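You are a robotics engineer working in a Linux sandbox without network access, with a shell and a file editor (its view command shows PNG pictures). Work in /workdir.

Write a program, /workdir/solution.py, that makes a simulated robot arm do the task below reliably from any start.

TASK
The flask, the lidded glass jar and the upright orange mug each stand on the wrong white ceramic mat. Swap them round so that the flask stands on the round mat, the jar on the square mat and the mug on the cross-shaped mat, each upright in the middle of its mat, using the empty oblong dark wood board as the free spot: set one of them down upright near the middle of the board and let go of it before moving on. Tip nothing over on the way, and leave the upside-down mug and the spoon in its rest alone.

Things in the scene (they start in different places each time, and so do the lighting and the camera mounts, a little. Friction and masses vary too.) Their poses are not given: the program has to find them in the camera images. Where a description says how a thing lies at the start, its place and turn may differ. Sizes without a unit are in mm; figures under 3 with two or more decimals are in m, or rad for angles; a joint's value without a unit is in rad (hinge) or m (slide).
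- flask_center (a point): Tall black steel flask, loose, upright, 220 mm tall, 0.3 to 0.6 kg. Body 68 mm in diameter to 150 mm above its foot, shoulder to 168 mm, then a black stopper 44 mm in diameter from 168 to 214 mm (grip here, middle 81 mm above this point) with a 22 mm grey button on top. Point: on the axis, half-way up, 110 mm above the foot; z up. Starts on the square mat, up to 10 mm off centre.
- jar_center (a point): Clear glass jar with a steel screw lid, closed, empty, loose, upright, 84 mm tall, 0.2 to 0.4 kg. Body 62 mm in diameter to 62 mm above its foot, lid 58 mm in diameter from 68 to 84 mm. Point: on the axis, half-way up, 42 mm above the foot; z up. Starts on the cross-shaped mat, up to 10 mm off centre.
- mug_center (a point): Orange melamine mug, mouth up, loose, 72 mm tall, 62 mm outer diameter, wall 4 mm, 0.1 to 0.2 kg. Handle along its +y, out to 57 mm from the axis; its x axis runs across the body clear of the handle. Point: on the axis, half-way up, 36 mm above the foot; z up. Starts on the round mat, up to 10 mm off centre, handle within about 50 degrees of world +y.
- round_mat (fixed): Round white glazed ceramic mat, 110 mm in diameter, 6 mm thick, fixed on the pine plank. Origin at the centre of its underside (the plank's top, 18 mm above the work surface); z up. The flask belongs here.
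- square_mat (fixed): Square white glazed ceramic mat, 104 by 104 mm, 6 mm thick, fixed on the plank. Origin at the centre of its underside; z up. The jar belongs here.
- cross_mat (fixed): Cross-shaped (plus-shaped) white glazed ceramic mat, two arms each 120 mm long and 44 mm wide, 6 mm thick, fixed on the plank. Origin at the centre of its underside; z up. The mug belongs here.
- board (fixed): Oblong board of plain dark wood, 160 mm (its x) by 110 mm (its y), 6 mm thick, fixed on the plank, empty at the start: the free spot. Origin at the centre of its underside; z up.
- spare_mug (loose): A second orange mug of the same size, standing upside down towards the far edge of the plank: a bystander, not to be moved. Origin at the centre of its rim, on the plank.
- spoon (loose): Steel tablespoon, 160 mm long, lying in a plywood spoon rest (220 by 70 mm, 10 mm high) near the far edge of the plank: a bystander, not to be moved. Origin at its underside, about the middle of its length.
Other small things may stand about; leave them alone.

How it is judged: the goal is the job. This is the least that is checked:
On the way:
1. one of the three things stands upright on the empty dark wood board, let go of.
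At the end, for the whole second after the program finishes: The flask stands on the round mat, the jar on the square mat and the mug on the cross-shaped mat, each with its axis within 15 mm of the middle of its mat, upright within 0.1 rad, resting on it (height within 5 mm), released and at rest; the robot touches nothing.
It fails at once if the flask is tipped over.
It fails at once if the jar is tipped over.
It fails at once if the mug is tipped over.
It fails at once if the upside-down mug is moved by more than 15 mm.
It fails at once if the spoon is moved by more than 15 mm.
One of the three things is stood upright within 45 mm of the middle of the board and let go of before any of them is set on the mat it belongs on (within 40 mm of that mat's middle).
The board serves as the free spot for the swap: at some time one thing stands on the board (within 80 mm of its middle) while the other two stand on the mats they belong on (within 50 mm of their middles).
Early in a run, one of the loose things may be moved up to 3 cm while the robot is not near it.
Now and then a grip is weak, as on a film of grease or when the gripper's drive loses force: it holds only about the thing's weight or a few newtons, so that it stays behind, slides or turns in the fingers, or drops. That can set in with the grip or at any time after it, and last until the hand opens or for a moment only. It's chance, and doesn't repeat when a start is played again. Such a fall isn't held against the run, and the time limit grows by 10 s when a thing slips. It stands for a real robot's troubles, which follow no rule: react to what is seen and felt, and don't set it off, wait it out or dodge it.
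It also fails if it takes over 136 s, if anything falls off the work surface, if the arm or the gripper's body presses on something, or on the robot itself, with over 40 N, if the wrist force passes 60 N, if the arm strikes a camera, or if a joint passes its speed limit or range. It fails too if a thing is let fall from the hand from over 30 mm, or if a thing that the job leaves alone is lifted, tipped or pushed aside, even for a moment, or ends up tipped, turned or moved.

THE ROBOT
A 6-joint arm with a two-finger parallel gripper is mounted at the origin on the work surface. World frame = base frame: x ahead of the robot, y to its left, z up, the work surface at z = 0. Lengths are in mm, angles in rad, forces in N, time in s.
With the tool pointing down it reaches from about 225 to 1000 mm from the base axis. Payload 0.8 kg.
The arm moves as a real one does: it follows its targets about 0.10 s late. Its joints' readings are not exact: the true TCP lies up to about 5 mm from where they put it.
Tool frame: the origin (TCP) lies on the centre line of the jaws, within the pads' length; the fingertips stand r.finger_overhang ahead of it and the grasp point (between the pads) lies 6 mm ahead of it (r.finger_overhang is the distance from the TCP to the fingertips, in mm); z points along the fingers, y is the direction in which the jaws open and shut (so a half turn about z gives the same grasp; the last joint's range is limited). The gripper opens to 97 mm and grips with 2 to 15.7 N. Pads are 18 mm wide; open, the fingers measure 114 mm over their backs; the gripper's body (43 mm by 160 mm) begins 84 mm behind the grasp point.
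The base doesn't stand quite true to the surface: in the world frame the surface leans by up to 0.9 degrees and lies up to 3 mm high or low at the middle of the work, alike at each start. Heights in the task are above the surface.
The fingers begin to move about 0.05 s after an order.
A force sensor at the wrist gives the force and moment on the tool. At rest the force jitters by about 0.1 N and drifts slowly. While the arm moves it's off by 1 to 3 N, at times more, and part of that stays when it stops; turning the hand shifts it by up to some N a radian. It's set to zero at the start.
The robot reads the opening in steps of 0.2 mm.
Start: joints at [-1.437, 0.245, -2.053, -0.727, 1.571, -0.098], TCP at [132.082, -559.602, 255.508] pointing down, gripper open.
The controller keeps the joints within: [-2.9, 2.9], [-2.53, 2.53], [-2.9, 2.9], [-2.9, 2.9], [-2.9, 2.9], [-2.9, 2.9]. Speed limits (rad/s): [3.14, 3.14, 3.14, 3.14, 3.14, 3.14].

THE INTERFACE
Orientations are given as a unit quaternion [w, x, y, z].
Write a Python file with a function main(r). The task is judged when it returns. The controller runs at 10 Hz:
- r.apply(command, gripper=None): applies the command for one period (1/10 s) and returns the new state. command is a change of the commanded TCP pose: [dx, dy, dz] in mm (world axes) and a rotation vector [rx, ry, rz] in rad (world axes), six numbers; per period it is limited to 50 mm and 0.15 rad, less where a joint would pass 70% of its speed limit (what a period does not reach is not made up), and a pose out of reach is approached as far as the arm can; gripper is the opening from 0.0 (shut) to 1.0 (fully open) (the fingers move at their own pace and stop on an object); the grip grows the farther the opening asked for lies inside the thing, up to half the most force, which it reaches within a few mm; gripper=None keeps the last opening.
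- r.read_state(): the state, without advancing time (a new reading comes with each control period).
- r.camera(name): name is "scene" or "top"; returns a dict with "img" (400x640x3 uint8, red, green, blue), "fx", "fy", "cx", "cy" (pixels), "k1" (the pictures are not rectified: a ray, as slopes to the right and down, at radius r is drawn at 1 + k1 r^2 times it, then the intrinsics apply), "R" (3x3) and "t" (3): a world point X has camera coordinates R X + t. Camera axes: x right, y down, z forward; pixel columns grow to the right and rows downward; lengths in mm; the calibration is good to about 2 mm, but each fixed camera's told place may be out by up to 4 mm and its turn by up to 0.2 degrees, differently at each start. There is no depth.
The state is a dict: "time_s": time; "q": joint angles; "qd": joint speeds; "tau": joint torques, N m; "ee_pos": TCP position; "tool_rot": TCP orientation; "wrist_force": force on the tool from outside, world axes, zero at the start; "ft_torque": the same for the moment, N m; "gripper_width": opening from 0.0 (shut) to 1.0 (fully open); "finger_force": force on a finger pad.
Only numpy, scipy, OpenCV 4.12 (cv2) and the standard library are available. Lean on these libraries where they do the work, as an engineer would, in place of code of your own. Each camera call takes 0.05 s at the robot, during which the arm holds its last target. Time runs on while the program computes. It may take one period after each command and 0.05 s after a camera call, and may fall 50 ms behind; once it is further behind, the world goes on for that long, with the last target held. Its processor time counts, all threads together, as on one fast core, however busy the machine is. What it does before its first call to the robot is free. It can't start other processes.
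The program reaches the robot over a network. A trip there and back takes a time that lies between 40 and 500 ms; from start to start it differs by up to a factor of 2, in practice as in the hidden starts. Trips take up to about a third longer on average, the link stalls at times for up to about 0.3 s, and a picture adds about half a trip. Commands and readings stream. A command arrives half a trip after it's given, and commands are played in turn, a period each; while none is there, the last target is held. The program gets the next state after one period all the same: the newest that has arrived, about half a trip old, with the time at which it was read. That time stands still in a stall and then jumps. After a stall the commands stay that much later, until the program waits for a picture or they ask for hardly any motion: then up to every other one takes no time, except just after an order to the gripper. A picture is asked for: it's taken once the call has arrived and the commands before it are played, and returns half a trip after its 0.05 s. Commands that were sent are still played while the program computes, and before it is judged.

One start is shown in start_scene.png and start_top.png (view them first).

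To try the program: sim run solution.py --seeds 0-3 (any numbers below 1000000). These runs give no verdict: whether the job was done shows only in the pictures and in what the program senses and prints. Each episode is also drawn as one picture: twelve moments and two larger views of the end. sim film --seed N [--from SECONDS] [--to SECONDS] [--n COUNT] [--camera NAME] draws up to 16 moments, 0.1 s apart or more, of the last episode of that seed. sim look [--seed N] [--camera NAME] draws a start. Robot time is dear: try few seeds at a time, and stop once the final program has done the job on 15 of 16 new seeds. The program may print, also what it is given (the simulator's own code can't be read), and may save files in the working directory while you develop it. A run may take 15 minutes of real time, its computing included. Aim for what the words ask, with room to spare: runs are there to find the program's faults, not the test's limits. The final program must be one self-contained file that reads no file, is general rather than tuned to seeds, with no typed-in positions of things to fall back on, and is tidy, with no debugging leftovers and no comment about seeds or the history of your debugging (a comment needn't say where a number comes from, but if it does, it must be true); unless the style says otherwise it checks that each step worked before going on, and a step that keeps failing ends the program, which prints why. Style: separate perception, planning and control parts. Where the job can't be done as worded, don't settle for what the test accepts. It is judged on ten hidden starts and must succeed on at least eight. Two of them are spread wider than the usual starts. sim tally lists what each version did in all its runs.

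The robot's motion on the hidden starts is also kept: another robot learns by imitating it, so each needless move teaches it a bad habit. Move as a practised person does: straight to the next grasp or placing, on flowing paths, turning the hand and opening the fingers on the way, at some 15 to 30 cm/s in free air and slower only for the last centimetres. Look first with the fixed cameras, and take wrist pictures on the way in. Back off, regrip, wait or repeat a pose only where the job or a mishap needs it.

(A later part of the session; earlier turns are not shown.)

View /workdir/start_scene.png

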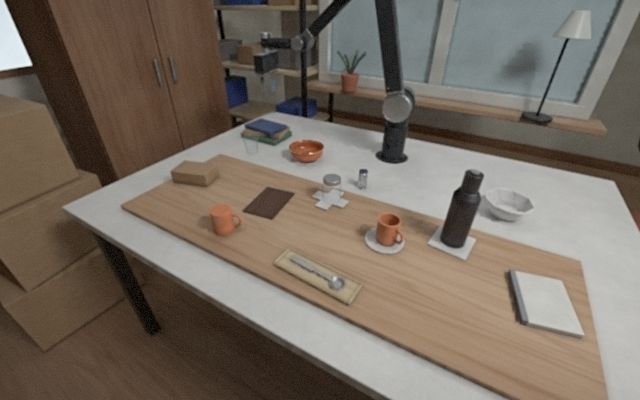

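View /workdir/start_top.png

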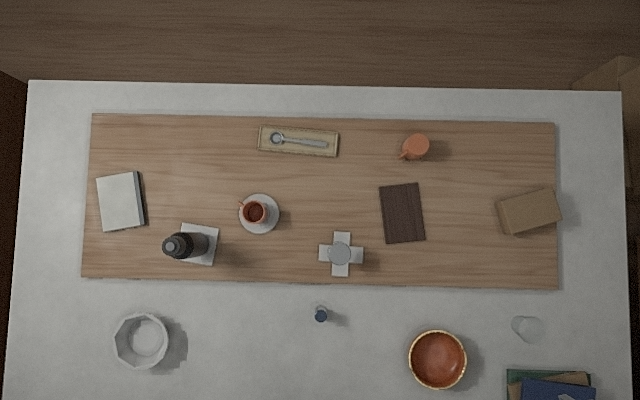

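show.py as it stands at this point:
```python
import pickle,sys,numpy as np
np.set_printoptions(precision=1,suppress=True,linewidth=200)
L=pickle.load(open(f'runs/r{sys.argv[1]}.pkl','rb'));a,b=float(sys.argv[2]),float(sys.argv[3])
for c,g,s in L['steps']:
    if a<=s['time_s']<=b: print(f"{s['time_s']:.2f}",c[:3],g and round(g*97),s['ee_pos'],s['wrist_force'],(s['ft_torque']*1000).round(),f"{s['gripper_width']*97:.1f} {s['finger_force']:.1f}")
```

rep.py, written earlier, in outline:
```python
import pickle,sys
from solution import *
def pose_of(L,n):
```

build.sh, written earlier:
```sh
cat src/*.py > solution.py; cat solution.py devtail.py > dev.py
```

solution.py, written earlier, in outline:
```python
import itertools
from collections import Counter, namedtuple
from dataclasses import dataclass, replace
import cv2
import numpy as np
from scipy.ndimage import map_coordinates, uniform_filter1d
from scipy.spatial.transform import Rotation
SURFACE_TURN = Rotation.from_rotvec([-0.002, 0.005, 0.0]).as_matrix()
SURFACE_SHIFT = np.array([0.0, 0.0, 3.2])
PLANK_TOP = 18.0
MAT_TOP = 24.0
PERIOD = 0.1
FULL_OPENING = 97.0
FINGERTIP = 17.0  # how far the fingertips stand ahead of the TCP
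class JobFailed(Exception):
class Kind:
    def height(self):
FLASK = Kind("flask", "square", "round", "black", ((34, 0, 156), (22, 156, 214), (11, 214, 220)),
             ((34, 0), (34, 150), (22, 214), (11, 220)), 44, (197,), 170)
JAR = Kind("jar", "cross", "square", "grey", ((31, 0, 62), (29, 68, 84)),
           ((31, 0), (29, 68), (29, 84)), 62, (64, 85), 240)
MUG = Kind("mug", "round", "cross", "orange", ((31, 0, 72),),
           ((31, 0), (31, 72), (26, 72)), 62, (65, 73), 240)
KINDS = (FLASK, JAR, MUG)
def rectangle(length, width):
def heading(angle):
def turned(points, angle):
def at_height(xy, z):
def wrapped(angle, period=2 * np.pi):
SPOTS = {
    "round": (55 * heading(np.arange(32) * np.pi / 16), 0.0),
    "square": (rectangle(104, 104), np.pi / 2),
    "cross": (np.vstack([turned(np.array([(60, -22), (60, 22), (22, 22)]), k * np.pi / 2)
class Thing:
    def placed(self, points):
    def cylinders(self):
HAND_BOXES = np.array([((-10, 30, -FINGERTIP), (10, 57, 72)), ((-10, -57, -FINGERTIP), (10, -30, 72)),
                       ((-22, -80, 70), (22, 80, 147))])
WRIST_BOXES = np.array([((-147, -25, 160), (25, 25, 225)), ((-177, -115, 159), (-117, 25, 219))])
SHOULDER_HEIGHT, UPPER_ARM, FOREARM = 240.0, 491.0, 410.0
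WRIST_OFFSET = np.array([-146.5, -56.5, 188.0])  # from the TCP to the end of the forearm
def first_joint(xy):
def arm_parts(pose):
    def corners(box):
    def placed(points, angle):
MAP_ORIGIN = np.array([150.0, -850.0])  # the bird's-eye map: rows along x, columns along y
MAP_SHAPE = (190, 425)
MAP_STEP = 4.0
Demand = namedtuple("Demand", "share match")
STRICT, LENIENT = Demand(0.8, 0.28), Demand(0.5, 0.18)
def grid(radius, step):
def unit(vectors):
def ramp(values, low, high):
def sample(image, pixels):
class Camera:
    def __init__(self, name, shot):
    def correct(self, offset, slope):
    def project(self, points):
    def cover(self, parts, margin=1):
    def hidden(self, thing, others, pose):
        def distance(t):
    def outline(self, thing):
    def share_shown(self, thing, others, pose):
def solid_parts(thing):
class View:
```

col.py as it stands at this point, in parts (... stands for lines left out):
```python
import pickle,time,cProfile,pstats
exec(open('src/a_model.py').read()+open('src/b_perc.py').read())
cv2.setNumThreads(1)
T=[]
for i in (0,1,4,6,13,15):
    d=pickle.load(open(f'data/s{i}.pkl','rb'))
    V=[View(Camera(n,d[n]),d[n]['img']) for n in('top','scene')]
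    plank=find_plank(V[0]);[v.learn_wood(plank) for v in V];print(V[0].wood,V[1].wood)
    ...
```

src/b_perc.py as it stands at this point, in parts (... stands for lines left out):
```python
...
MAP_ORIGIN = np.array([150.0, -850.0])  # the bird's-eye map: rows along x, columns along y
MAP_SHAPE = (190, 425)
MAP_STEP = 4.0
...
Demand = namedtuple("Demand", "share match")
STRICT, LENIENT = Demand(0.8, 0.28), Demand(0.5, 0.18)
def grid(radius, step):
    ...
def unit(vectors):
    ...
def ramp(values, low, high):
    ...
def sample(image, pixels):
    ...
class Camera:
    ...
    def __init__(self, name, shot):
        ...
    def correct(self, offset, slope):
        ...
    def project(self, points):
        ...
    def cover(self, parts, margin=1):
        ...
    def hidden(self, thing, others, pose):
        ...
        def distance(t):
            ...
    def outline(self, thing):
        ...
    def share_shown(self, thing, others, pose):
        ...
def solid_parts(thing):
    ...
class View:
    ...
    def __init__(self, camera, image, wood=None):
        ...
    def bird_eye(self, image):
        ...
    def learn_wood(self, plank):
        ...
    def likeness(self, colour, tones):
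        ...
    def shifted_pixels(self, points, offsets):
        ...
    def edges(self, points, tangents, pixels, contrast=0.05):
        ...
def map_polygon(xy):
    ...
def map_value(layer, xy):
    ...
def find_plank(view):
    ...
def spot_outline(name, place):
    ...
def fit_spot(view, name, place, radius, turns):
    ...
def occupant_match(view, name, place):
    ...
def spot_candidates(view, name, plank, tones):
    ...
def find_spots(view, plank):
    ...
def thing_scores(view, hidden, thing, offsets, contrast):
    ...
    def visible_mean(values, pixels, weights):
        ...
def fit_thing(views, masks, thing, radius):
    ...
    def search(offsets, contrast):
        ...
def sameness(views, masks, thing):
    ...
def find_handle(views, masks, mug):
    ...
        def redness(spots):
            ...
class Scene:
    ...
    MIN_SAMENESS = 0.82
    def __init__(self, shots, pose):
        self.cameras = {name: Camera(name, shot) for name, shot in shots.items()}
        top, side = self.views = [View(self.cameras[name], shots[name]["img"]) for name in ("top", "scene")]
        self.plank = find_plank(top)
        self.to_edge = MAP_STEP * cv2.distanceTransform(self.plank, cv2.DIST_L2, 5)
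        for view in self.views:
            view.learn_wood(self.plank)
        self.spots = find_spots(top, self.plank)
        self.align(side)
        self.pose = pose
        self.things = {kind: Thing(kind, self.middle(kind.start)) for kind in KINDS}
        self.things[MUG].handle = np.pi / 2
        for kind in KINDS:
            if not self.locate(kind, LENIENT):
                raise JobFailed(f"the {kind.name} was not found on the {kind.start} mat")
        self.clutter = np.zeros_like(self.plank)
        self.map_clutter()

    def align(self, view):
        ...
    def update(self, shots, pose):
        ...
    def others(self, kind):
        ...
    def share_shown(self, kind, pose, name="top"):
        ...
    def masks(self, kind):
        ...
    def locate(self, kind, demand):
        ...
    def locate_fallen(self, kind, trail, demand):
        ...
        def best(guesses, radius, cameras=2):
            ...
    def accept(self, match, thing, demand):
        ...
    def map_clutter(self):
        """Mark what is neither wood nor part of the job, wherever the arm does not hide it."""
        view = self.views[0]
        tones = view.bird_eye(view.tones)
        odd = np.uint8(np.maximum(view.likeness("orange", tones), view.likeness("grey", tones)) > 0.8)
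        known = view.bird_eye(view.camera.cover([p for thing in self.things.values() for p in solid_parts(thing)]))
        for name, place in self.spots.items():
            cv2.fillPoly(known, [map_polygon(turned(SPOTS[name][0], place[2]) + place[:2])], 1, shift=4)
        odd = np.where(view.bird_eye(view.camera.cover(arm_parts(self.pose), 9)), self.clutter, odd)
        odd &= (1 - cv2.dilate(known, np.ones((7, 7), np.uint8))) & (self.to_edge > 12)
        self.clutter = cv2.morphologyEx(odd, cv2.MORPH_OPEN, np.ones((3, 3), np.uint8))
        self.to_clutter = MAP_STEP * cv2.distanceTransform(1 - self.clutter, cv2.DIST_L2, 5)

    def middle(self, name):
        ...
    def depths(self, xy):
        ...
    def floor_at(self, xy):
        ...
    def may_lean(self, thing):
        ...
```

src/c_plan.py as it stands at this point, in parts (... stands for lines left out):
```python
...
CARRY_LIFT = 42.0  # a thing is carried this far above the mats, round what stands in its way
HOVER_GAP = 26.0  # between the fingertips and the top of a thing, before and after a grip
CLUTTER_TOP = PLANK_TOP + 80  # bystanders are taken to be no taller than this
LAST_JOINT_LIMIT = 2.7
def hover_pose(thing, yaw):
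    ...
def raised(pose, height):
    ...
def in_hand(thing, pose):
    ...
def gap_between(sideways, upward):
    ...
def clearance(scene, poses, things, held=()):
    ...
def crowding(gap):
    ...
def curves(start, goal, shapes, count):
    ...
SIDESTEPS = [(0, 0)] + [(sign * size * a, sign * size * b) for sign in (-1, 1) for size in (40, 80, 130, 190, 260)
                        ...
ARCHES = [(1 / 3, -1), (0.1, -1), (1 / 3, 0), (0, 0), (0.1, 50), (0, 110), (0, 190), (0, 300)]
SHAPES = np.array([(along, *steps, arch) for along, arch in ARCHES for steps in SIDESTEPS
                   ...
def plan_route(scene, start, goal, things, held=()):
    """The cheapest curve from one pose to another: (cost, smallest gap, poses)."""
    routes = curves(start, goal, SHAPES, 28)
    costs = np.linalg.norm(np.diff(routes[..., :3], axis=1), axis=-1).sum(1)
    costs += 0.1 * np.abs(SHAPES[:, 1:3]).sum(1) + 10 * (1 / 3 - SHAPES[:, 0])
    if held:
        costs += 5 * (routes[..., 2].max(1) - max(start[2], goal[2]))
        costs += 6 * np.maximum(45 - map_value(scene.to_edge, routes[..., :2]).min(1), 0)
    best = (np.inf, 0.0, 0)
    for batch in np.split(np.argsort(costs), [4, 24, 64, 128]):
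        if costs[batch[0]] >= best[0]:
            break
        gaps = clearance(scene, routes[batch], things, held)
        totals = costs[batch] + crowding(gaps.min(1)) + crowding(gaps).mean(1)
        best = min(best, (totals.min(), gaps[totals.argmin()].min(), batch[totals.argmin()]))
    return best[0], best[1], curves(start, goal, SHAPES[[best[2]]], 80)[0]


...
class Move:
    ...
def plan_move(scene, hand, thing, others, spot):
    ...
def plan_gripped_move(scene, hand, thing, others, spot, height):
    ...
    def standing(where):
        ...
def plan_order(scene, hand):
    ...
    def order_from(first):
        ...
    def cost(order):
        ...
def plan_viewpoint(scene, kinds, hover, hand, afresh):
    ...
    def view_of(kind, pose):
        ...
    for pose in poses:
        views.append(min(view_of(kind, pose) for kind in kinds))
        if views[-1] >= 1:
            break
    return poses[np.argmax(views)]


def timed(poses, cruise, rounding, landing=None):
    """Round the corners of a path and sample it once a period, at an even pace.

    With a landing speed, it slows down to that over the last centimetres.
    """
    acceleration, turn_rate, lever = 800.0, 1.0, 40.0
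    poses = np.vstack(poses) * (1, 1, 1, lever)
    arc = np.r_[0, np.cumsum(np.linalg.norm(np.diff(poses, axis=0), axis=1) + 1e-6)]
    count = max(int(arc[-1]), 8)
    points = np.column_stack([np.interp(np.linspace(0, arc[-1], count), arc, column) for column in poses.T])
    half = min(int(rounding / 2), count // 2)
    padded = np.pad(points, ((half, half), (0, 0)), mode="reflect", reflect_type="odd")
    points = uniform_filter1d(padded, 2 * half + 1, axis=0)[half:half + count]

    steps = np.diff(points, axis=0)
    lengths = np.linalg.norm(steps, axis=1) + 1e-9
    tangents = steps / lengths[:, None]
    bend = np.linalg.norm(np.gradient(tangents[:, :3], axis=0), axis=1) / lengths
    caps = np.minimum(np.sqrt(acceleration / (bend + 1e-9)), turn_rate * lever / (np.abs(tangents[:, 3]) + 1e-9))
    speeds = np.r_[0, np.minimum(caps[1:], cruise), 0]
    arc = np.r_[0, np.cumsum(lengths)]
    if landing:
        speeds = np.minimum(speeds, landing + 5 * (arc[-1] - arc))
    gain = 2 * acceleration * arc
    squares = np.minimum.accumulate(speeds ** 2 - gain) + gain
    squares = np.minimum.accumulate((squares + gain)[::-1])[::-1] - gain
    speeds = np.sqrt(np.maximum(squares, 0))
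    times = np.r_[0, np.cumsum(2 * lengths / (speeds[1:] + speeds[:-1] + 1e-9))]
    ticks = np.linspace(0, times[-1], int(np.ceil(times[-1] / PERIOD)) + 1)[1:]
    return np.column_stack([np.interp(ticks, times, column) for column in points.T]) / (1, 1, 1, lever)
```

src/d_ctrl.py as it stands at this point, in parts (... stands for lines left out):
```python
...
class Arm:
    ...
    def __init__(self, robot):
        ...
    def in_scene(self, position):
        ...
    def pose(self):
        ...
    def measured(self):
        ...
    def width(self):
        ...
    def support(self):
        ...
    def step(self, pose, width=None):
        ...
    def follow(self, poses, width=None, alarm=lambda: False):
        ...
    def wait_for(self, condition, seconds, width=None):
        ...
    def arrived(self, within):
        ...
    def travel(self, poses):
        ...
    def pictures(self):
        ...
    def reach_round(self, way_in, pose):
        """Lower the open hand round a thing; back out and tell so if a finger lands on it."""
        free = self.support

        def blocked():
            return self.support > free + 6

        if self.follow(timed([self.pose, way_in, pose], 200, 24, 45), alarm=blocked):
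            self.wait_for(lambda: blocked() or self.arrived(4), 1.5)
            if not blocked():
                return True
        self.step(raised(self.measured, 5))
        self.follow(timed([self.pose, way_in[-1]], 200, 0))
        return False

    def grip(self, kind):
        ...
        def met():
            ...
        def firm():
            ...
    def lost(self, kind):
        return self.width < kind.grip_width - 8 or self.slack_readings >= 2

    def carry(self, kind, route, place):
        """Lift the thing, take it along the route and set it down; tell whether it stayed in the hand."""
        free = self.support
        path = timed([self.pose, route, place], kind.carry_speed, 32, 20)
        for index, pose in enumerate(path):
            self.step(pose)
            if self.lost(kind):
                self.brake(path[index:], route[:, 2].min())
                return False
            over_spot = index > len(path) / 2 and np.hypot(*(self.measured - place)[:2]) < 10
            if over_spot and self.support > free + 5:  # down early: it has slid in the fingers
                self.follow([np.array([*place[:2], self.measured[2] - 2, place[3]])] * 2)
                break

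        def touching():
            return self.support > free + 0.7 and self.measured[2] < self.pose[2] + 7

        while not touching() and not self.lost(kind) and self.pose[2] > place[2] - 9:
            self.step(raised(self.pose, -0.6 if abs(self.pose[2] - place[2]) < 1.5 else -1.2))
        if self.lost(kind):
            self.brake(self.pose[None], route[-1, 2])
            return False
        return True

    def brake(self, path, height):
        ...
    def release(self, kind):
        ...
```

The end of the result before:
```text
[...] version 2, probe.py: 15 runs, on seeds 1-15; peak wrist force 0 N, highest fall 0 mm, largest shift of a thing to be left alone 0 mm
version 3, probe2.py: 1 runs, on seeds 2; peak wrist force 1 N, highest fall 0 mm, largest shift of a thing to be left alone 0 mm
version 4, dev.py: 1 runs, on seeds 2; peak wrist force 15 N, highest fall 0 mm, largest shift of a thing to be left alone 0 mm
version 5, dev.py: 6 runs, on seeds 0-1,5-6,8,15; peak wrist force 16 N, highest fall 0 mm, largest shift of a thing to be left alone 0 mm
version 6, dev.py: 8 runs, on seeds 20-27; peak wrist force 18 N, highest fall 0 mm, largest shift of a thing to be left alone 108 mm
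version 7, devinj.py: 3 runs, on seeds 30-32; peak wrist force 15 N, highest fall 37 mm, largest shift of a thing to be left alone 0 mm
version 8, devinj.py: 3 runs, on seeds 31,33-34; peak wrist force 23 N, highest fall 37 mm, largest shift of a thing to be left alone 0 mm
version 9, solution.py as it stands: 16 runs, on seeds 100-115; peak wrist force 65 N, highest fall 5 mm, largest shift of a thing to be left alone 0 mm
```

```bash
cd /workdir; sim film --seed 113 --from 27.2 --to 28.8 --n 16; cat > dif.py <<'E'
import pickle,numpy as np,cv2
from solution import *
T=[]
for r in range(7,15):
    sh=pickle.load(open(f'runs/r{r}.pkl','rb'))['shots']
    a,b=sh[0][1]['img'],sh[-2][1]['img'];T.append(cv2.addWeighted(a,.5,b,.5,0)[60:,:,::-1])
cv2.imwrite('pics/a.png',np.vstack([np.hstack(T[i:i+2]) for i in range(0,8,2)]))
E
python3 dif.py
```

View /workdir/pics/film_54_113.png

View /workdir/pics/a.png

```text
picture: /workdir/pics/part_3_113.png
```

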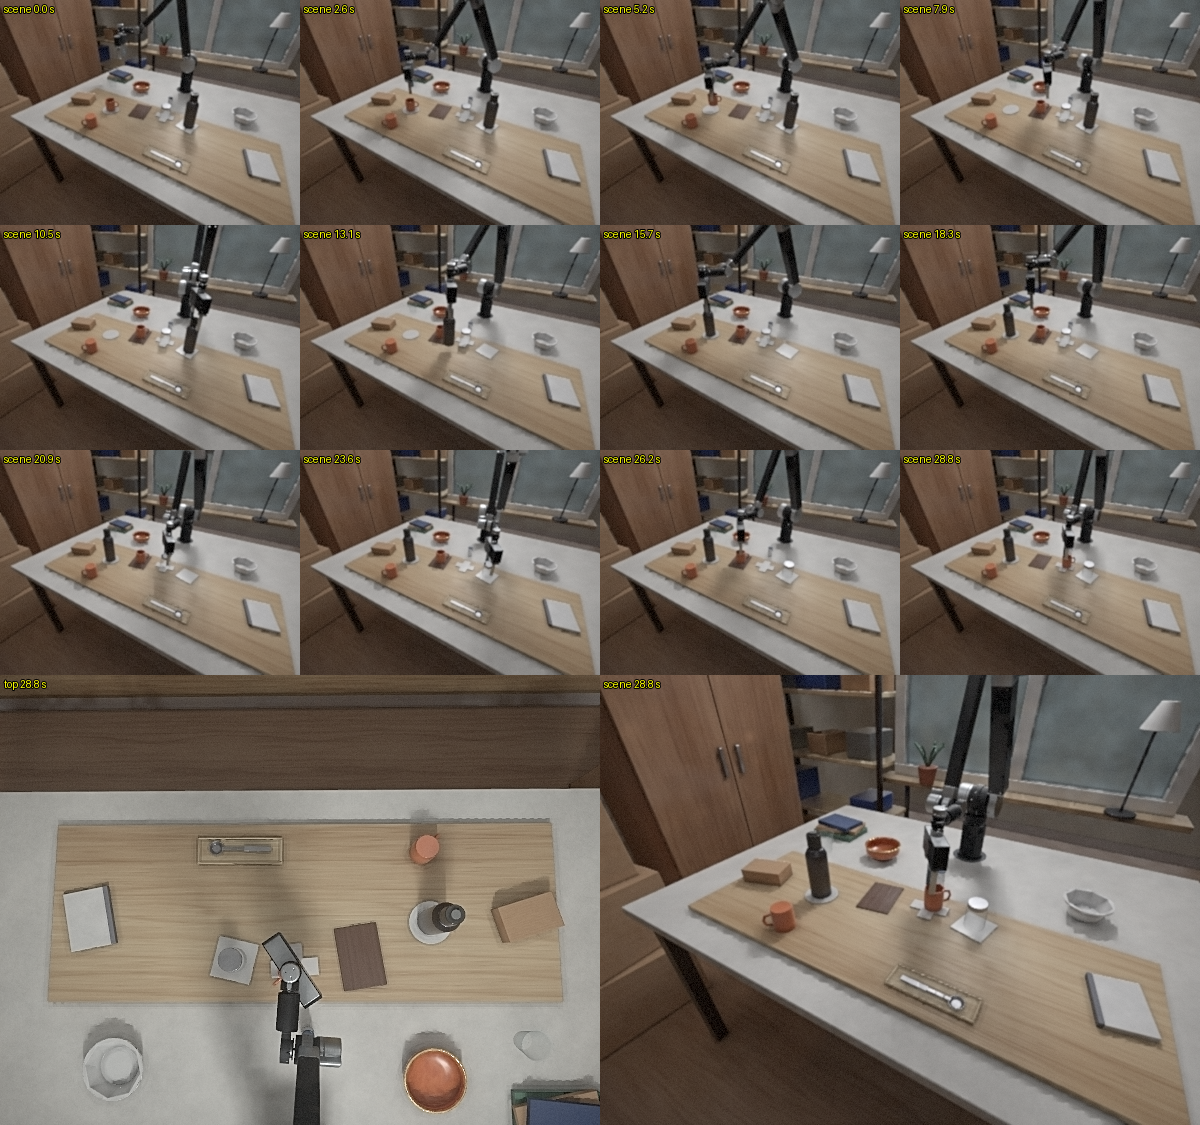

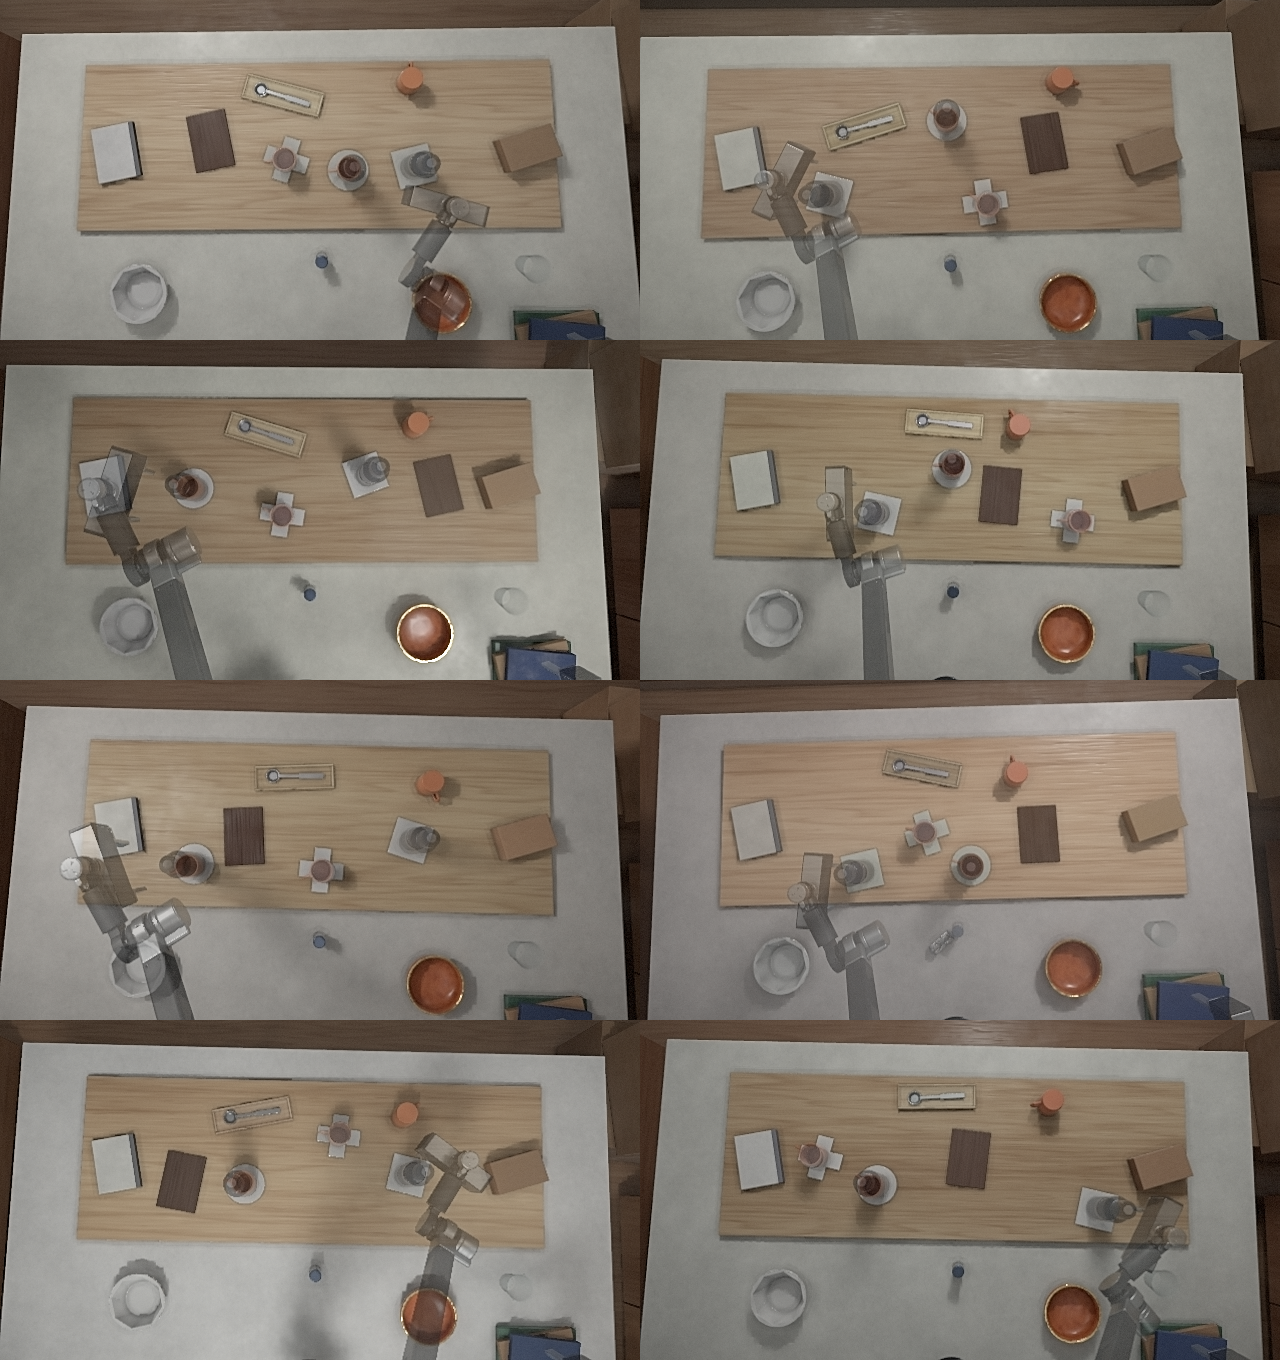

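```bash
cd /workdir; sim film --seed 113 --from 28.3 --to 28.76 --n 4;  python3 - <<'E'
import cv2,numpy as np
a=cv2.imread('/workdir/pics/part_3_113.png');print(a.shape)
h,w=a.shape[0]//4,a.shape[1]//4
T=[cv2.resize(a[i//4*h+55:i//4*h+135,i%4*w+125:i%4*w+190],None,fx=4,fy=4,interpolation=cv2.INTER_CUBIC) for i in range(16)]
cv2.imwrite('/workdir/pics/a.png',np.vstack([np.hstack(T[i:i+6]) for i in (4,10)]))
b=cv2.imread('/workdir/pics/film_54_113.png');cv2.imwrite('/workdir/pics/b.png',cv2.resize(b[830:950,880:1000],None,fx=6,fy=6,interpolation=cv2.INTER_CUBIC))
E
```

View /workdir/pics/a.png

View /workdir/pics/b.png

```text
picture: /workdir/pics/part_4_113.png
(900, 1200, 3)
```

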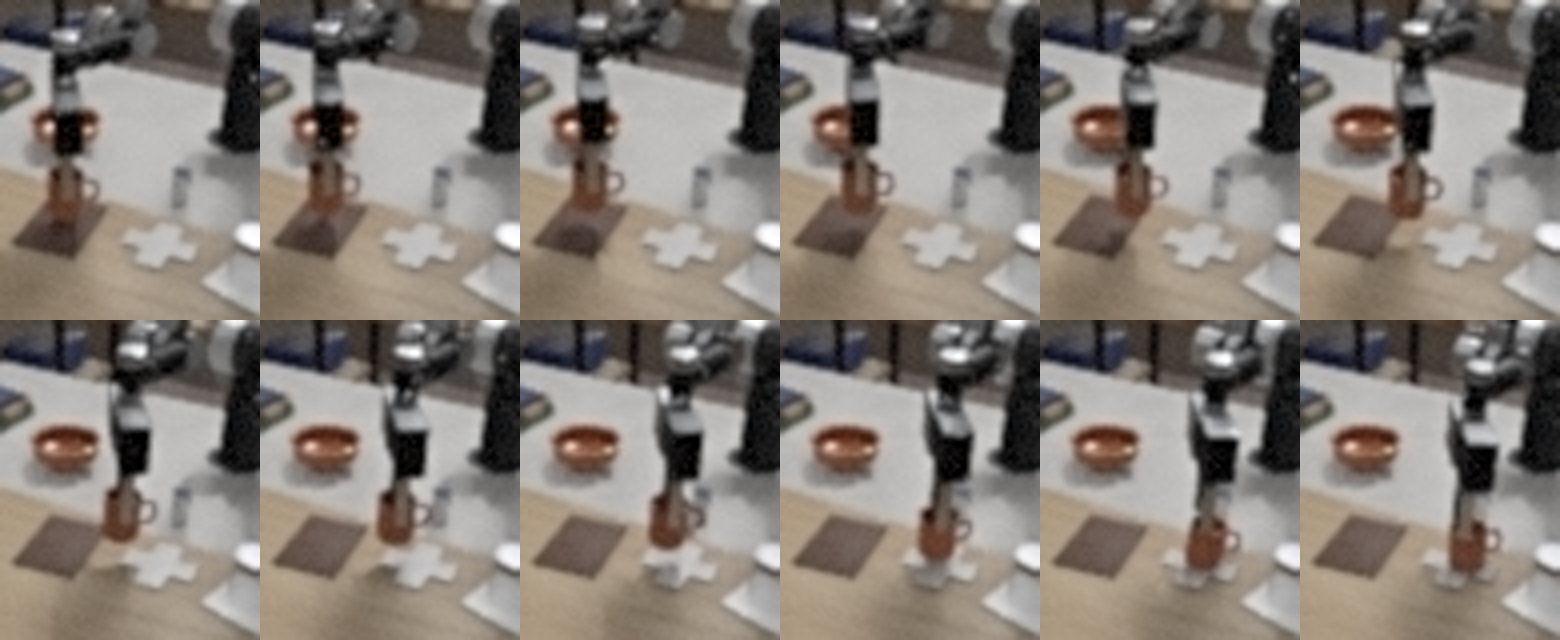

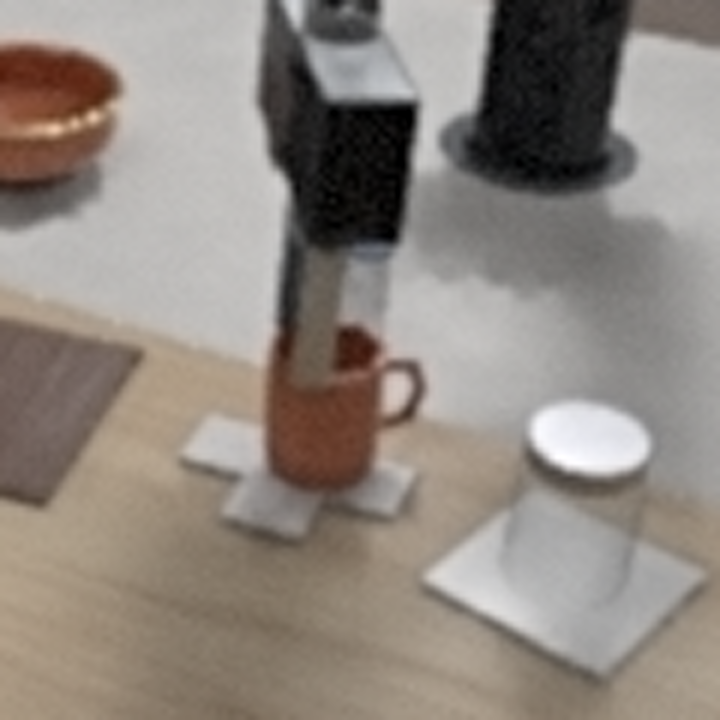

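```bash
cd /workdir; python3 - <<'E'
s=open('src/a_model.py').read()
s=s.replace("(65, 73)","(56, 73)")
open('src/a_model.py','w').write(s)
s=open('src/b_perc.py').read()
s=s.replace('''        self.to_clutter = MAP_STEP * cv2.distanceTransform(1 - self.clutter, cv2.DIST_L2, 5)
''','''        self.to_clutter = MAP_STEP * cv2.distanceTransform(self.surveyed & (1 - self.clutter), cv2.DIST_L2, 5)
''').replace('''        for view in self.views:
            view.learn_wood''','''        self.surveyed = np.uint8(MAP_STEP * cv2.distanceTransform(1 - self.plank, cv2.DIST_L2, 5) < 36)
        for view in self.views:
            view.learn_wood''').replace('''wherever the arm does not hide it."""''','''wherever the arm does not hide it.

        Beyond the plank and its verge, where glass may stand unseen, everything counts as clutter.
        """''')
open('src/b_perc.py','w').write(s)
s=open('src/c_plan.py').read()
s=s.replace("costs += 6 * np.maximum(45 - map_value(scene.to_edge, routes[..., :2]).min(1), 0)","costs += 0.4 * np.maximum(48 - map_value(scene.to_edge, routes[..., :2]).min(1), 0) ** 2")
s=s.replace('''def timed(poses, cruise, rounding, landing=None):''','''def timed(poses, cruise, rounding, sink=None):''').replace("With a landing speed, it slows down to that over the last centimetres.","With a sink rate, it comes down the last centimetres no faster than that, and lands softly.")
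s=s.replace('''    if landing:
        speeds = np.minimum(speeds, landing + 5 * (arc[-1] - arc))
''','''    if sink:
        falling = np.r_[np.maximum(-tangents[:, 2], 0), 0] * (points[:, 2] < points[-1, 2] + 50)
        speeds = np.minimum.reduce([speeds, sink / (falling + 1e-9), sink / 2 + 6 * (arc[-1] - arc)])
''')
open('src/c_plan.py','w').write(s)
s=open('src/d_ctrl.py').read()
s=s.replace("200, 24, 45)","200, 24, 100)").replace("kind.carry_speed, 32, 20)","kind.carry_speed, 32, 52)")
s=s.replace('''        return self.width < kind.grip_width - 8 or self.slack_readings >= 2''','''        shortfall = kind.grip_width - self.width
        return shortfall > 8 or self.slack_readings >= (1 if shortfall > 2.5 else 2)''')
open('src/d_ctrl.py','w').write(s)
E
sed -i 's/240,32,20/240,32,52/' syn.py; sh build.sh; cat > inj.py <<'E'
_oc=Arm.carry;_done=set()
def _carry(self,kind,route,place):
    if kind.name in _done or kind is FLASK: return _oc(self,kind,route,place)
    _done.add(kind.name);P=timed([self.pose,route,place],kind.carry_speed,32,52);k=[0];st=self.step
    at=int(np.argmax(np.hypot(*(P-place)[:,:2].T)<np.random.default_rng().choice([3,10,25])))
    def step(p,w=None):
        k[0]+=1
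        if k[0]==at: w=kind.grip_width+2;print('   inject',kind.name,(p-place).round(),round(self.state['time_s'],1))
        if k[0]==at+1: w=kind.grip_width-14
        st(p,w)
    self.step=step
    try: return _oc(self,kind,route,place)
    finally: del self.step
Arm.carry=_carry
E
cat dev.py inj.py > devinj.py; python3 syn.py; python3 tq.py; sim run devinj.py --seeds 25,113,35; sim tally | tail -2
```

```text
[[17. 24. 17.]
 [18. 26. 18.]
 [21. 28. 21.]
 [29. 33. 30.]] [ 42.  42.  42.  42. 124.] [1.51, 2.69, 0.1]
0 0.33 0.21  | flask gap 95/40 vp 0,0 det 0 | jar gap 21/39 vp 0,25 det 10 | mug gap 24/37 vp 0,0 det 0 | flask gap 76/41 vp 0,0 det 0
1 0.28 0.36  | mug gap 33/52 vp 0,0 det 0 | flask gap 30/37 vp 0,0 det 0 | jar gap 61/30 vp 0,25 det 10 | mug gap 26/40 vp 0,0 det 0
2 0.29 0.12  | mug gap 79/52 vp 0,0 det 0 | flask gap 96/30 vp 0,0 det 0 | jar gap 65/50 vp 0,25 det 18 | mug gap 36/39 vp 0,0 det 0
3 0.29 0.18  | flask gap 56/45 vp 0,0 det 0 | jar gap 71/34 vp 0,25 det 20 | mug gap 35/52 vp 0,25 det 25 | flask gap 88/30 vp 0,0 det 0
4 0.28 0.24  | mug gap 93/52 vp 0,0 det 0 | flask gap 39/49 vp 0,0 det 0 | jar gap 78/32 vp 0,0 det 0 | mug gap 42/45 vp 0,0 det 0
5 0.29 0.22  | jar gap 32/102 vp 0,25 det 21 | mug gap 23/38 vp 0,0 det 0 | flask gap 37/31 vp 0,0 det 0 | jar gap 72/44 vp 0,25 det 11
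6 0.30 0.17  | jar gap 41/52 vp 0,0 det 0 | mug gap 66/45 vp 0,0 det 0 | flask gap 96/30 vp 0,0 det 0 | jar gap 94/31 vp 0,0 det 0
7 0.30 0.34  | jar gap 23/102 vp 0,25 det 22 | mug gap 95/29 vp 0,0 det 0 | flask gap 107/50 vp 0,0 det 0 | jar gap 93/51 vp 0,25 det 16
8 0.30 0.29  | jar gap 20/52 vp 0,0 det 0 | mug gap 26/39 vp 0,0 det 0 | flask gap 83/30 vp 0,0 det 0 | jar gap 34/36 vp 0,0 det 0
9 0.29 0.30  | mug gap 24/52 vp 0,0 det 0 | flask gap 124/44 vp 0,0 det 0 | jar gap 34/32 vp 0,0 det 0 | mug gap 56/43 vp 0,0 det 0
10 0.28 0.24  | jar gap 30/52 vp 0,0 det 0 | mug gap 106/39 vp 0,0 det 0 | flask gap 111/30 vp 0,0 det 0 | jar gap 86/32 vp 0,0 det 0
11 0.28 0.23  | jar gap 32/64 vp 0,25 det 21 | mug gap 55/43 vp 0,0 det 0 | flask gap 40/31 vp 0,0 det 0 | jar gap 31/46 vp 0,0 det 0
12 0.25 0.17  | jar gap 68/45 vp 0,25 det 22 | mug gap 81/39 vp 0,0 det 0 | flask gap 31/30 vp 0,0 det 0 | jar gap 88/34 vp 90,27 det 26
13 0.26 0.23  | mug gap 24/52 vp 0,0 det 0 | flask gap 115/44 vp 0,0 det 0 | jar gap 70/32 vp 0,0 det 0 | mug gap 82/43 vp 0,0 det 0
14 0.37 0.30  | jar gap 40/52 vp 0,0 det 0 | mug gap 57/27 vp 0,0 det 0 | flask gap 101/33 vp 0,0 det 0 | jar gap 79/30 vp 0,0 det 0
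15 0.33 0.30  | mug gap 48/98 vp 0,25 det 22 | flask gap 47/32 vp 0,0 det 0 | jar gap 35/41 vp 0,25 det 12 | mug gap 58/33 vp 0,0 det 0
seed 25: ran (30.37 s, 0.79 s of it while the program computed)
  peaks (forces smoothed over 0.04 s; joint_speed as a share of its limit): {'wrist_N': 6.56, 'joint_speed': 0.33}
  printed:
       inject mug [-12.  27.  42.  -0.] 5.9
       t=3.4-7.6 gap 72 yaw -1.86>-1.86 top 42 dz 74.4 off [0. 0.] mug to board: it slipped out of the fingers
       t=7.6-12.6 gap 91 yaw -2.74>-2.74 top 48 dz -3.5 off [0. 0.] mug to board: set down
       t=15.6-20.9 gap 35 yaw -2.21>-2.21 top 42 dz -3.2 off [ 0.4 -0.9] flask to round: set down
       t=22.9 flask off [2. 6.] match 0.60 ok=True lean=[0. 0.] foot 24.0
       inject jar [ 2. -3. 38.  0.] 25.4
    stopped: the jar slipped and is not to be seen upright
       final {'flask': [2.0, 6.0], 'jar': [110.1, -215.6], 'mug': [-12.0, -313.5]}
       log 22 looks 8
seed 113: ran (35.73 s, 0.68 s of it while the program computed)
  peaks (forces smoothed over 0.04 s; joint_speed as a share of its limit): {'wrist_N': 24.79, 'joint_speed': 0.21}
  printed:
       inject mug [  5. -10.  41.  -0.] 6.1
       t=3.5-7.9 gap 90 yaw -0.99>-0.99 top 42 dz 76.4 off [0. 0.] mug to board: it slipped out of the fingers
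       t=10.4-18.1 gap 28 yaw -0.99>-0.99 top 42 dz -7.5 off [0. 0.] flask to round: set down
       inject jar [ -1. -10.  41.   0.] 23.6
       t=25.1 jar off [0. 0.] match 0.46 ok=False lean=[0. 0.] foot 24.0
       t=20.8-26.1 gap 77 yaw -0.99>-0.99 top 42 dz 79.2 off [3.3 2.2] jar to square: it slipped out of the fingers
       t=28.2-32.7 gap 69 yaw -0.99>-0.99 top 42 dz -2.9 off [3.3 2.2] mug to cross: set down
    done; seen off the middle of its mat: flask 5.0 mm, jar 4.9 mm, mug 1.4 mm
       final {'flask': [4.0, 3.0], 'jar': [2.0, 4.5], 'mug': [1.0, 1.0]}
       log 23 looks 9
seed 35: ran (12.78 s, 0.84 s of it while the program computed)
  peaks (forces smoothed over 0.04 s; joint_speed as a share of its limit): {'wrist_N': 3.92, 'joint_speed': 0.16}
  printed:
       t=4.1 jar MOVED [ 1.5 -0.5] match 0.46 ok=True lean=[0. 0.] foot 24.0
       inject jar [ 7. -9. 42.  0.] 7.9
    stopped: the jar slipped and is not to be seen upright
       final {'flask': [-86.0, -424.0], 'jar': [18.0, 307.5], 'mug': [-16.5, 568.5]}
       log 21 looks 6
seed 25 drawn, picture: /workdir/pics/film_57_25.png
seed 35 drawn, picture: /workdir/pics/film_57_35.png
seed 113 drawn, picture: /workdir/pics/film_57_113.png
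3 run
version 10, devinj.py: 3 runs, on seeds 25,35,113; peak wrist force 25 N, highest fall 31 mm, largest shift of a thing to be left alone 0 mm
The program as it stands hasn't run.
```

```bash
cd /workdir; python3 show.py 22 25.2 26.3; python3 show.py 21 7.8 8.8; cat > v.py <<'E'
from rep import *
T=[]
for r,spot in ((22,'square'),(21,'board')):
    L=pickle.load(open(f'runs/r{r}.pkl','rb'));sh=L['shots'];sc=Scene({n:d for n,d,_ in sh[:2]},L['ev'][0][-1]);print(sc.middle(spot))
    for n in range(len(sh)-6,len(sh)):
        v=sc.views[n%2];c=v.camera.project(at_height(sc.middle(spot),60)).astype(int)-50
        T.append(cv2.resize(sh[n][1]['img'][c[1]:c[1]+100,c[0]:c[0]+100,::-1],None,fx=3,fy=3,interpolation=cv2.INTER_CUBIC))
cv2.imwrite('pics/a.png',np.vstack([np.hstack(T[:6]),np.hstack(T[6:])]))
E
python3 v.py
```

View /workdir/pics/a.png

```text
25.21 [-11.6  20.6   0. ] None [523.6 172.  152.4] [ 0.3 -0.3 -2.8] [11. -2. -4.] 58.0 7.9
25.31 [-11.3  20.1   0. ] None [512.  192.6 152.4] [ 0.1  0.3 -3. ] [  1. -10.  -6.] 58.0 7.9
25.41 [-8.2 14.7 -0.3] None [500.5 213.  152.4] [-0.3  0.2 -3. ] [  2. -15.  -4.] 58.0 7.9
25.50 [-4.3  7.6 -4.1] 64 [490.9 230.  152.4] [-0.4  0.5 -3.3] [45. 16. -2.] 58.0 7.8
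25.61 [-1.5  2.5 -5. ] 48 [484.2 244.  152.9] [-0.5  0.5  0.4] [41. 12. -2.] 62.2 0.0
25.68 [-0.5  0.8 -5.1] None [482.  248.6 152.9] [-0.5  0.4  0.5] [28.  9. -4.] 61.8 0.0
25.81 [ 0.1  0.1 20.5] None [479.4 251.2 145.8] [ 0.1 -0.2  0.3] [ 2. -7.  1.] 49.6 0.0
25.91 [0. 0. 6.] None [476.4 250.3 142.2] [-0.4  0.2 -1. ] [-23.   1.  -9.] 48.2 0.0
26.00 [3.1 0.8 0.4] 97 [473.3 249.1 150.8] [ 0.1 -0.2  0.1] [ 4. -1.  4.] 48.0 0.0
26.11 [9.2 2.4 1.1] None [475.8 250.2 160.1] [-0.3  0.1  0.7] [  1. -13.  -1.] 53.1 0.0
26.21 [9.2 2.4 1.1] None [481.2 252.3 164. ] [-1.   0.1  0.4] [-21.  23.   0.] 66.4 0.0
7.81 [-12.6  19.7   0. ] None [573.2  -1.5 153.5] [ 0.4 -0.5 -2.5] [ 27. -21.   4.] 58.0 7.7
7.90 [-13.1  18.5   0. ] None [562.1  16.9 153.5] [ 0.5  0.6 -2.9] [ 33. -20.   2.] 58.0 7.7
8.00 [-9.8 12.8 -0.4] 64 [549.3  36.  153.6] [-0.3  0.9 -2.6] [55. 12. -6.] 58.0 7.7
8.11 [-5.1  6.3 -4.2] 48 [537.7  52.9 154.3] [-0.  -0.   0.3] [39. 24. -1.] 62.9 0.0
8.21 [-1.7  2.1 -5. ] None [529.8  61.9 151.9] [-0.5  0.7  0. ] [38. 34. -3.] 54.8 0.0
8.31 [-0.3  0.5 15.7] None [526.3  65.6 149.5] [ 0.1  0.4 -0.2] [ 37. -21.  -2.] 48.7 0.0
8.40 [-0.1  0.2  6. ] None [522.7  66.3 149.5] [-0.2 -0.3 -1.2] [-3. -5. -3.] 48.0 0.0
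8.51 [-1.1  2.8  1.2] 97 [520.   66.5 157.9] [0.4 0.3 0.6] [ 3. -1.  3.] 48.0 0.0
8.60 [-3.2  8.5  3.6] None [520.8  67.9 163.1] [ 0.4 -0.1 -0.2] [-17. -36.   2.] 56.2 0.0
8.70 [-4.7 12.7  5.4] None [519.4  73.6 165.7] [-0.1 -0.2 -0.6] [ -9. -17.   1.] 70.2 0.0
8.79 [-3.2  8.5  3.6] None [516.7  83.3 170.2] [ 0.  -0.5  0.4] [-17.  -2.   2.] 83.7 0.0
[475.5 250.5]
[522.5  67. ]
```

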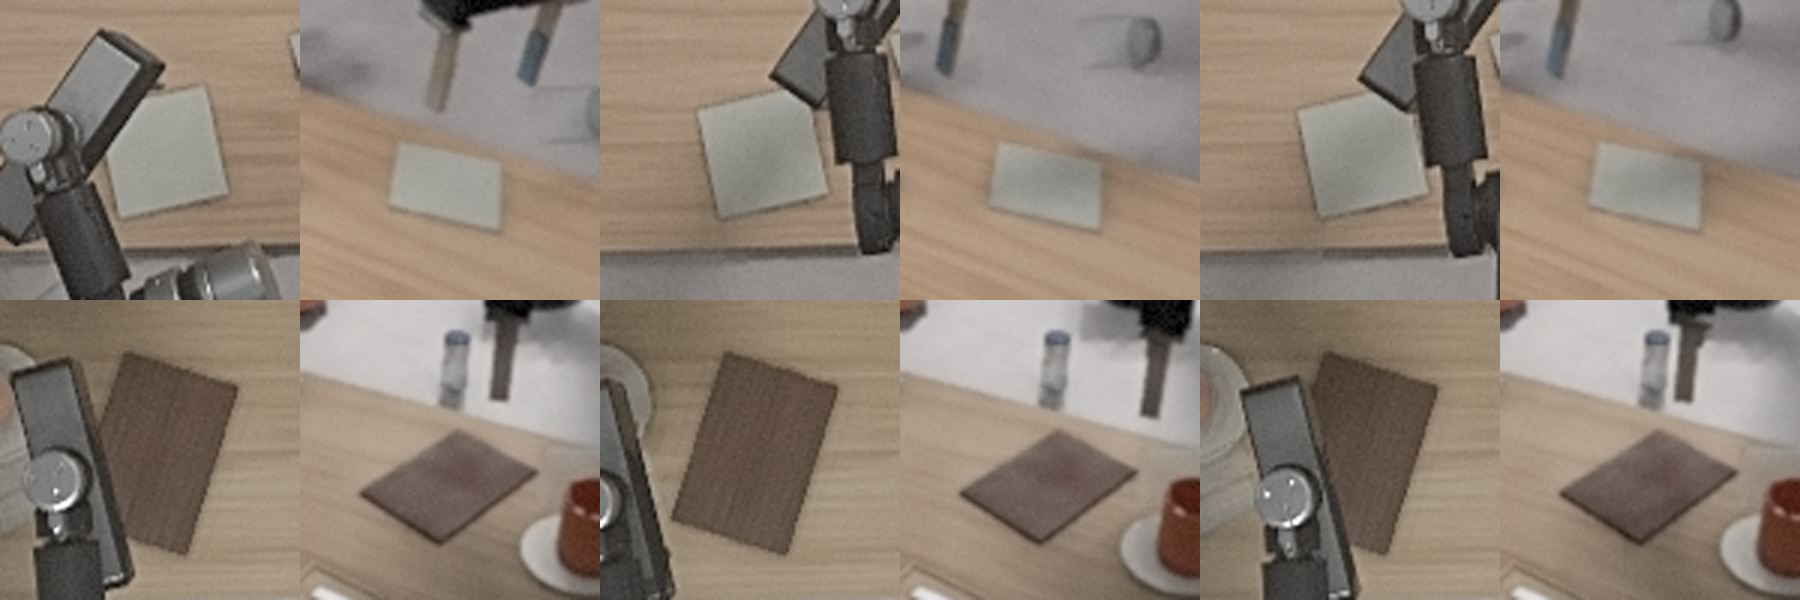

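```bash
cd /workdir; sim film --seed 35 --from 8.0 --to 8.7 --n 8; python3 - <<'E'
from rep import *
import glob
a=cv2.imread(sorted(glob.glob('pics/part_*_35.png'))[-1]);print(a.shape);h,w=225,300
cv2.imwrite('pics/b.png',np.vstack([np.hstack([cv2.resize(a[j*h+60:j*h+150,i*w+130:i*w+220],None,fx=4,fy=4,interpolation=cv2.INTER_CUBIC) for i in range(4)]) for j in range(2)]))
T=[]
for r,spot in ((22,'square'),(21,'board')):
    L=pickle.load(open(f'runs/r{r}.pkl','rb'));sh=L['shots'];sc=Scene({n:d for n,d,_ in sh[:2]},L['ev'][0][-1])
    if r==22: sc.things[FLASK]=Thing(FLASK,sc.middle('round'));sc.things[MUG]=Thing(MUG,sc.middle('board'),handle=1.5)
    im=sh[0][1]['img'][:,:,::-1].copy()
    for h,col in ((64,(0,255,0)),(85,(0,0,255))):
        m=plan_gripped_move(sc,np.array([500,0,200,-1.8]),sc.things[JAR],sc.others(JAR),spot,h);print(m.cost,m.gap,m.pick,clearance(sc,np.vstack([m.pick,m.route[::8],m.place]),sc.others(JAR),in_hand(sc.things[JAR],m.pick)))
        cv2.polylines(im,[sc.cameras['top'].project(at_height(m.route[:,:2],24)).astype(np.int32)],0,col)
    T.append(im)
cv2.imwrite('pics/a.png',np.hstack(T))
E
```

View /workdir/pics/a.png

View /workdir/pics/b.png

```text
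picture: /workdir/pics/part_5_35.png
(900, 1200, 3)
1578.980900754151 7.323614206209651 [577.5  69.   88.   -1.8] [ 7.3 83.8 90.  90.  90.  90.  90.  95.7 96.5 86.1 75.8 66.8]
208.1976224648112 48.0 [577.5  69.  109.   -1.8] [ 48.   83.8  98.9 110.  122.9 127.4 117.1 106.8  96.5  86.1  75.8  66.8]
1085.4684159640335 12.566373903714464 [ 590.5 -343.    88.    -1.8] [ 12.6  65.7  40.   35.6  31.2  40.   60.   90.   90.   99.7 123.4 105.4]
456.74177828728705 31.284746118406353 [ 590.5 -343.   109.    -1.8] [ 48.   72.   46.6  35.6  31.2  43.8  72.   93.7 129.3 119.6 131.8 105.4]
```

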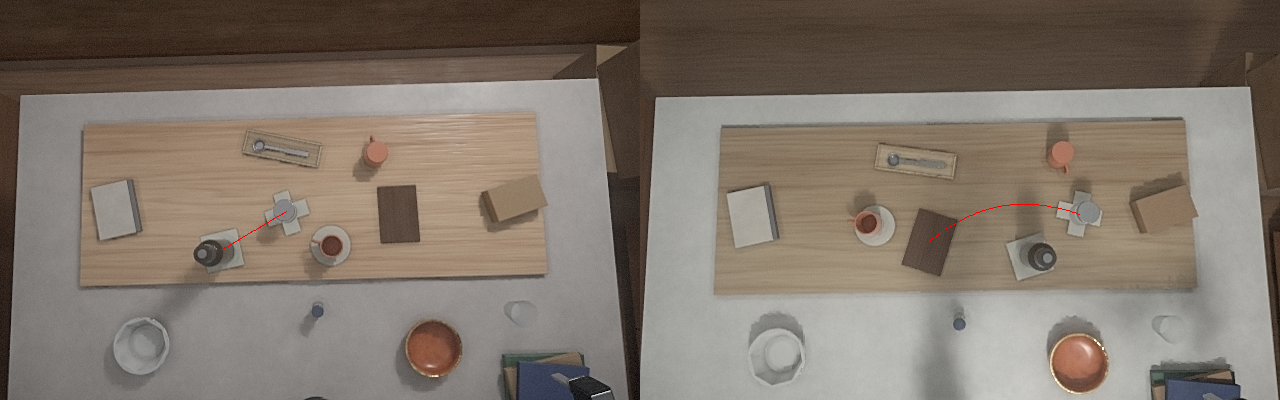

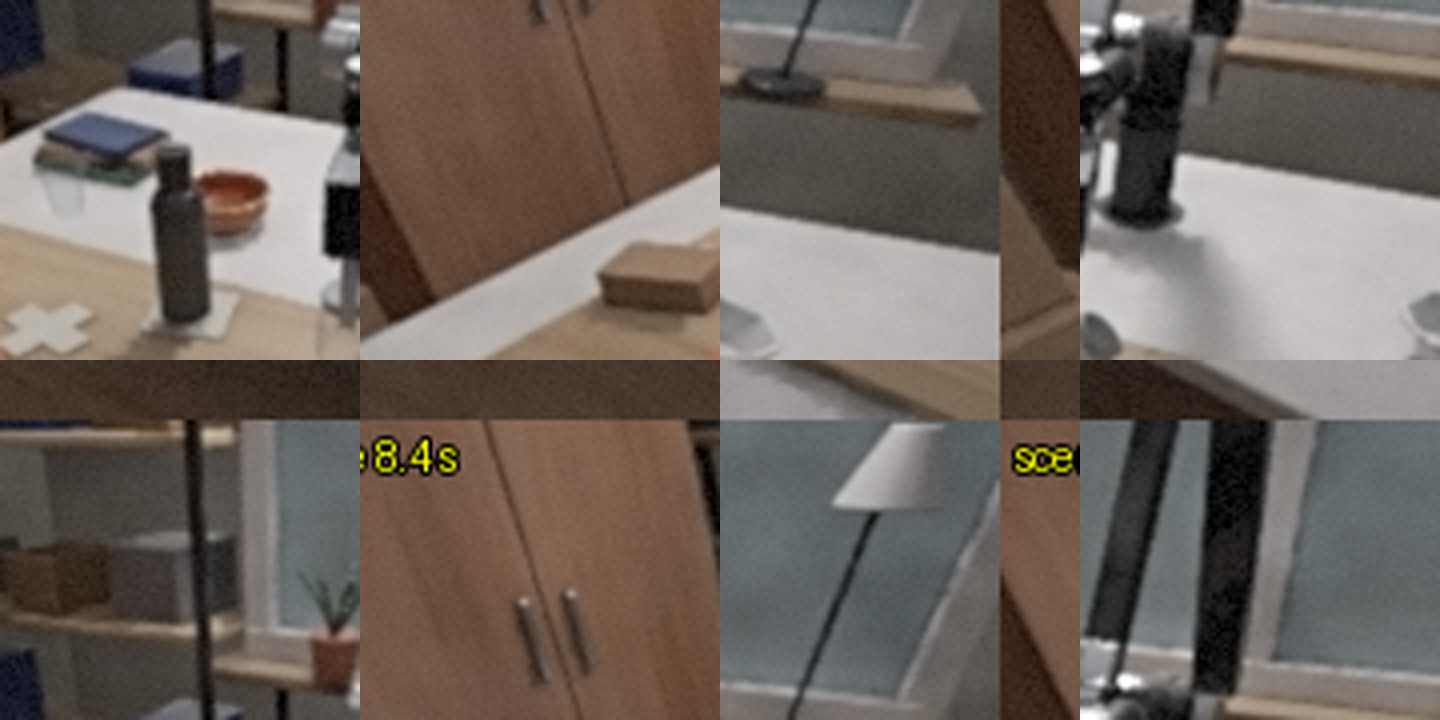

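View /workdir/pics/part_5_35.png

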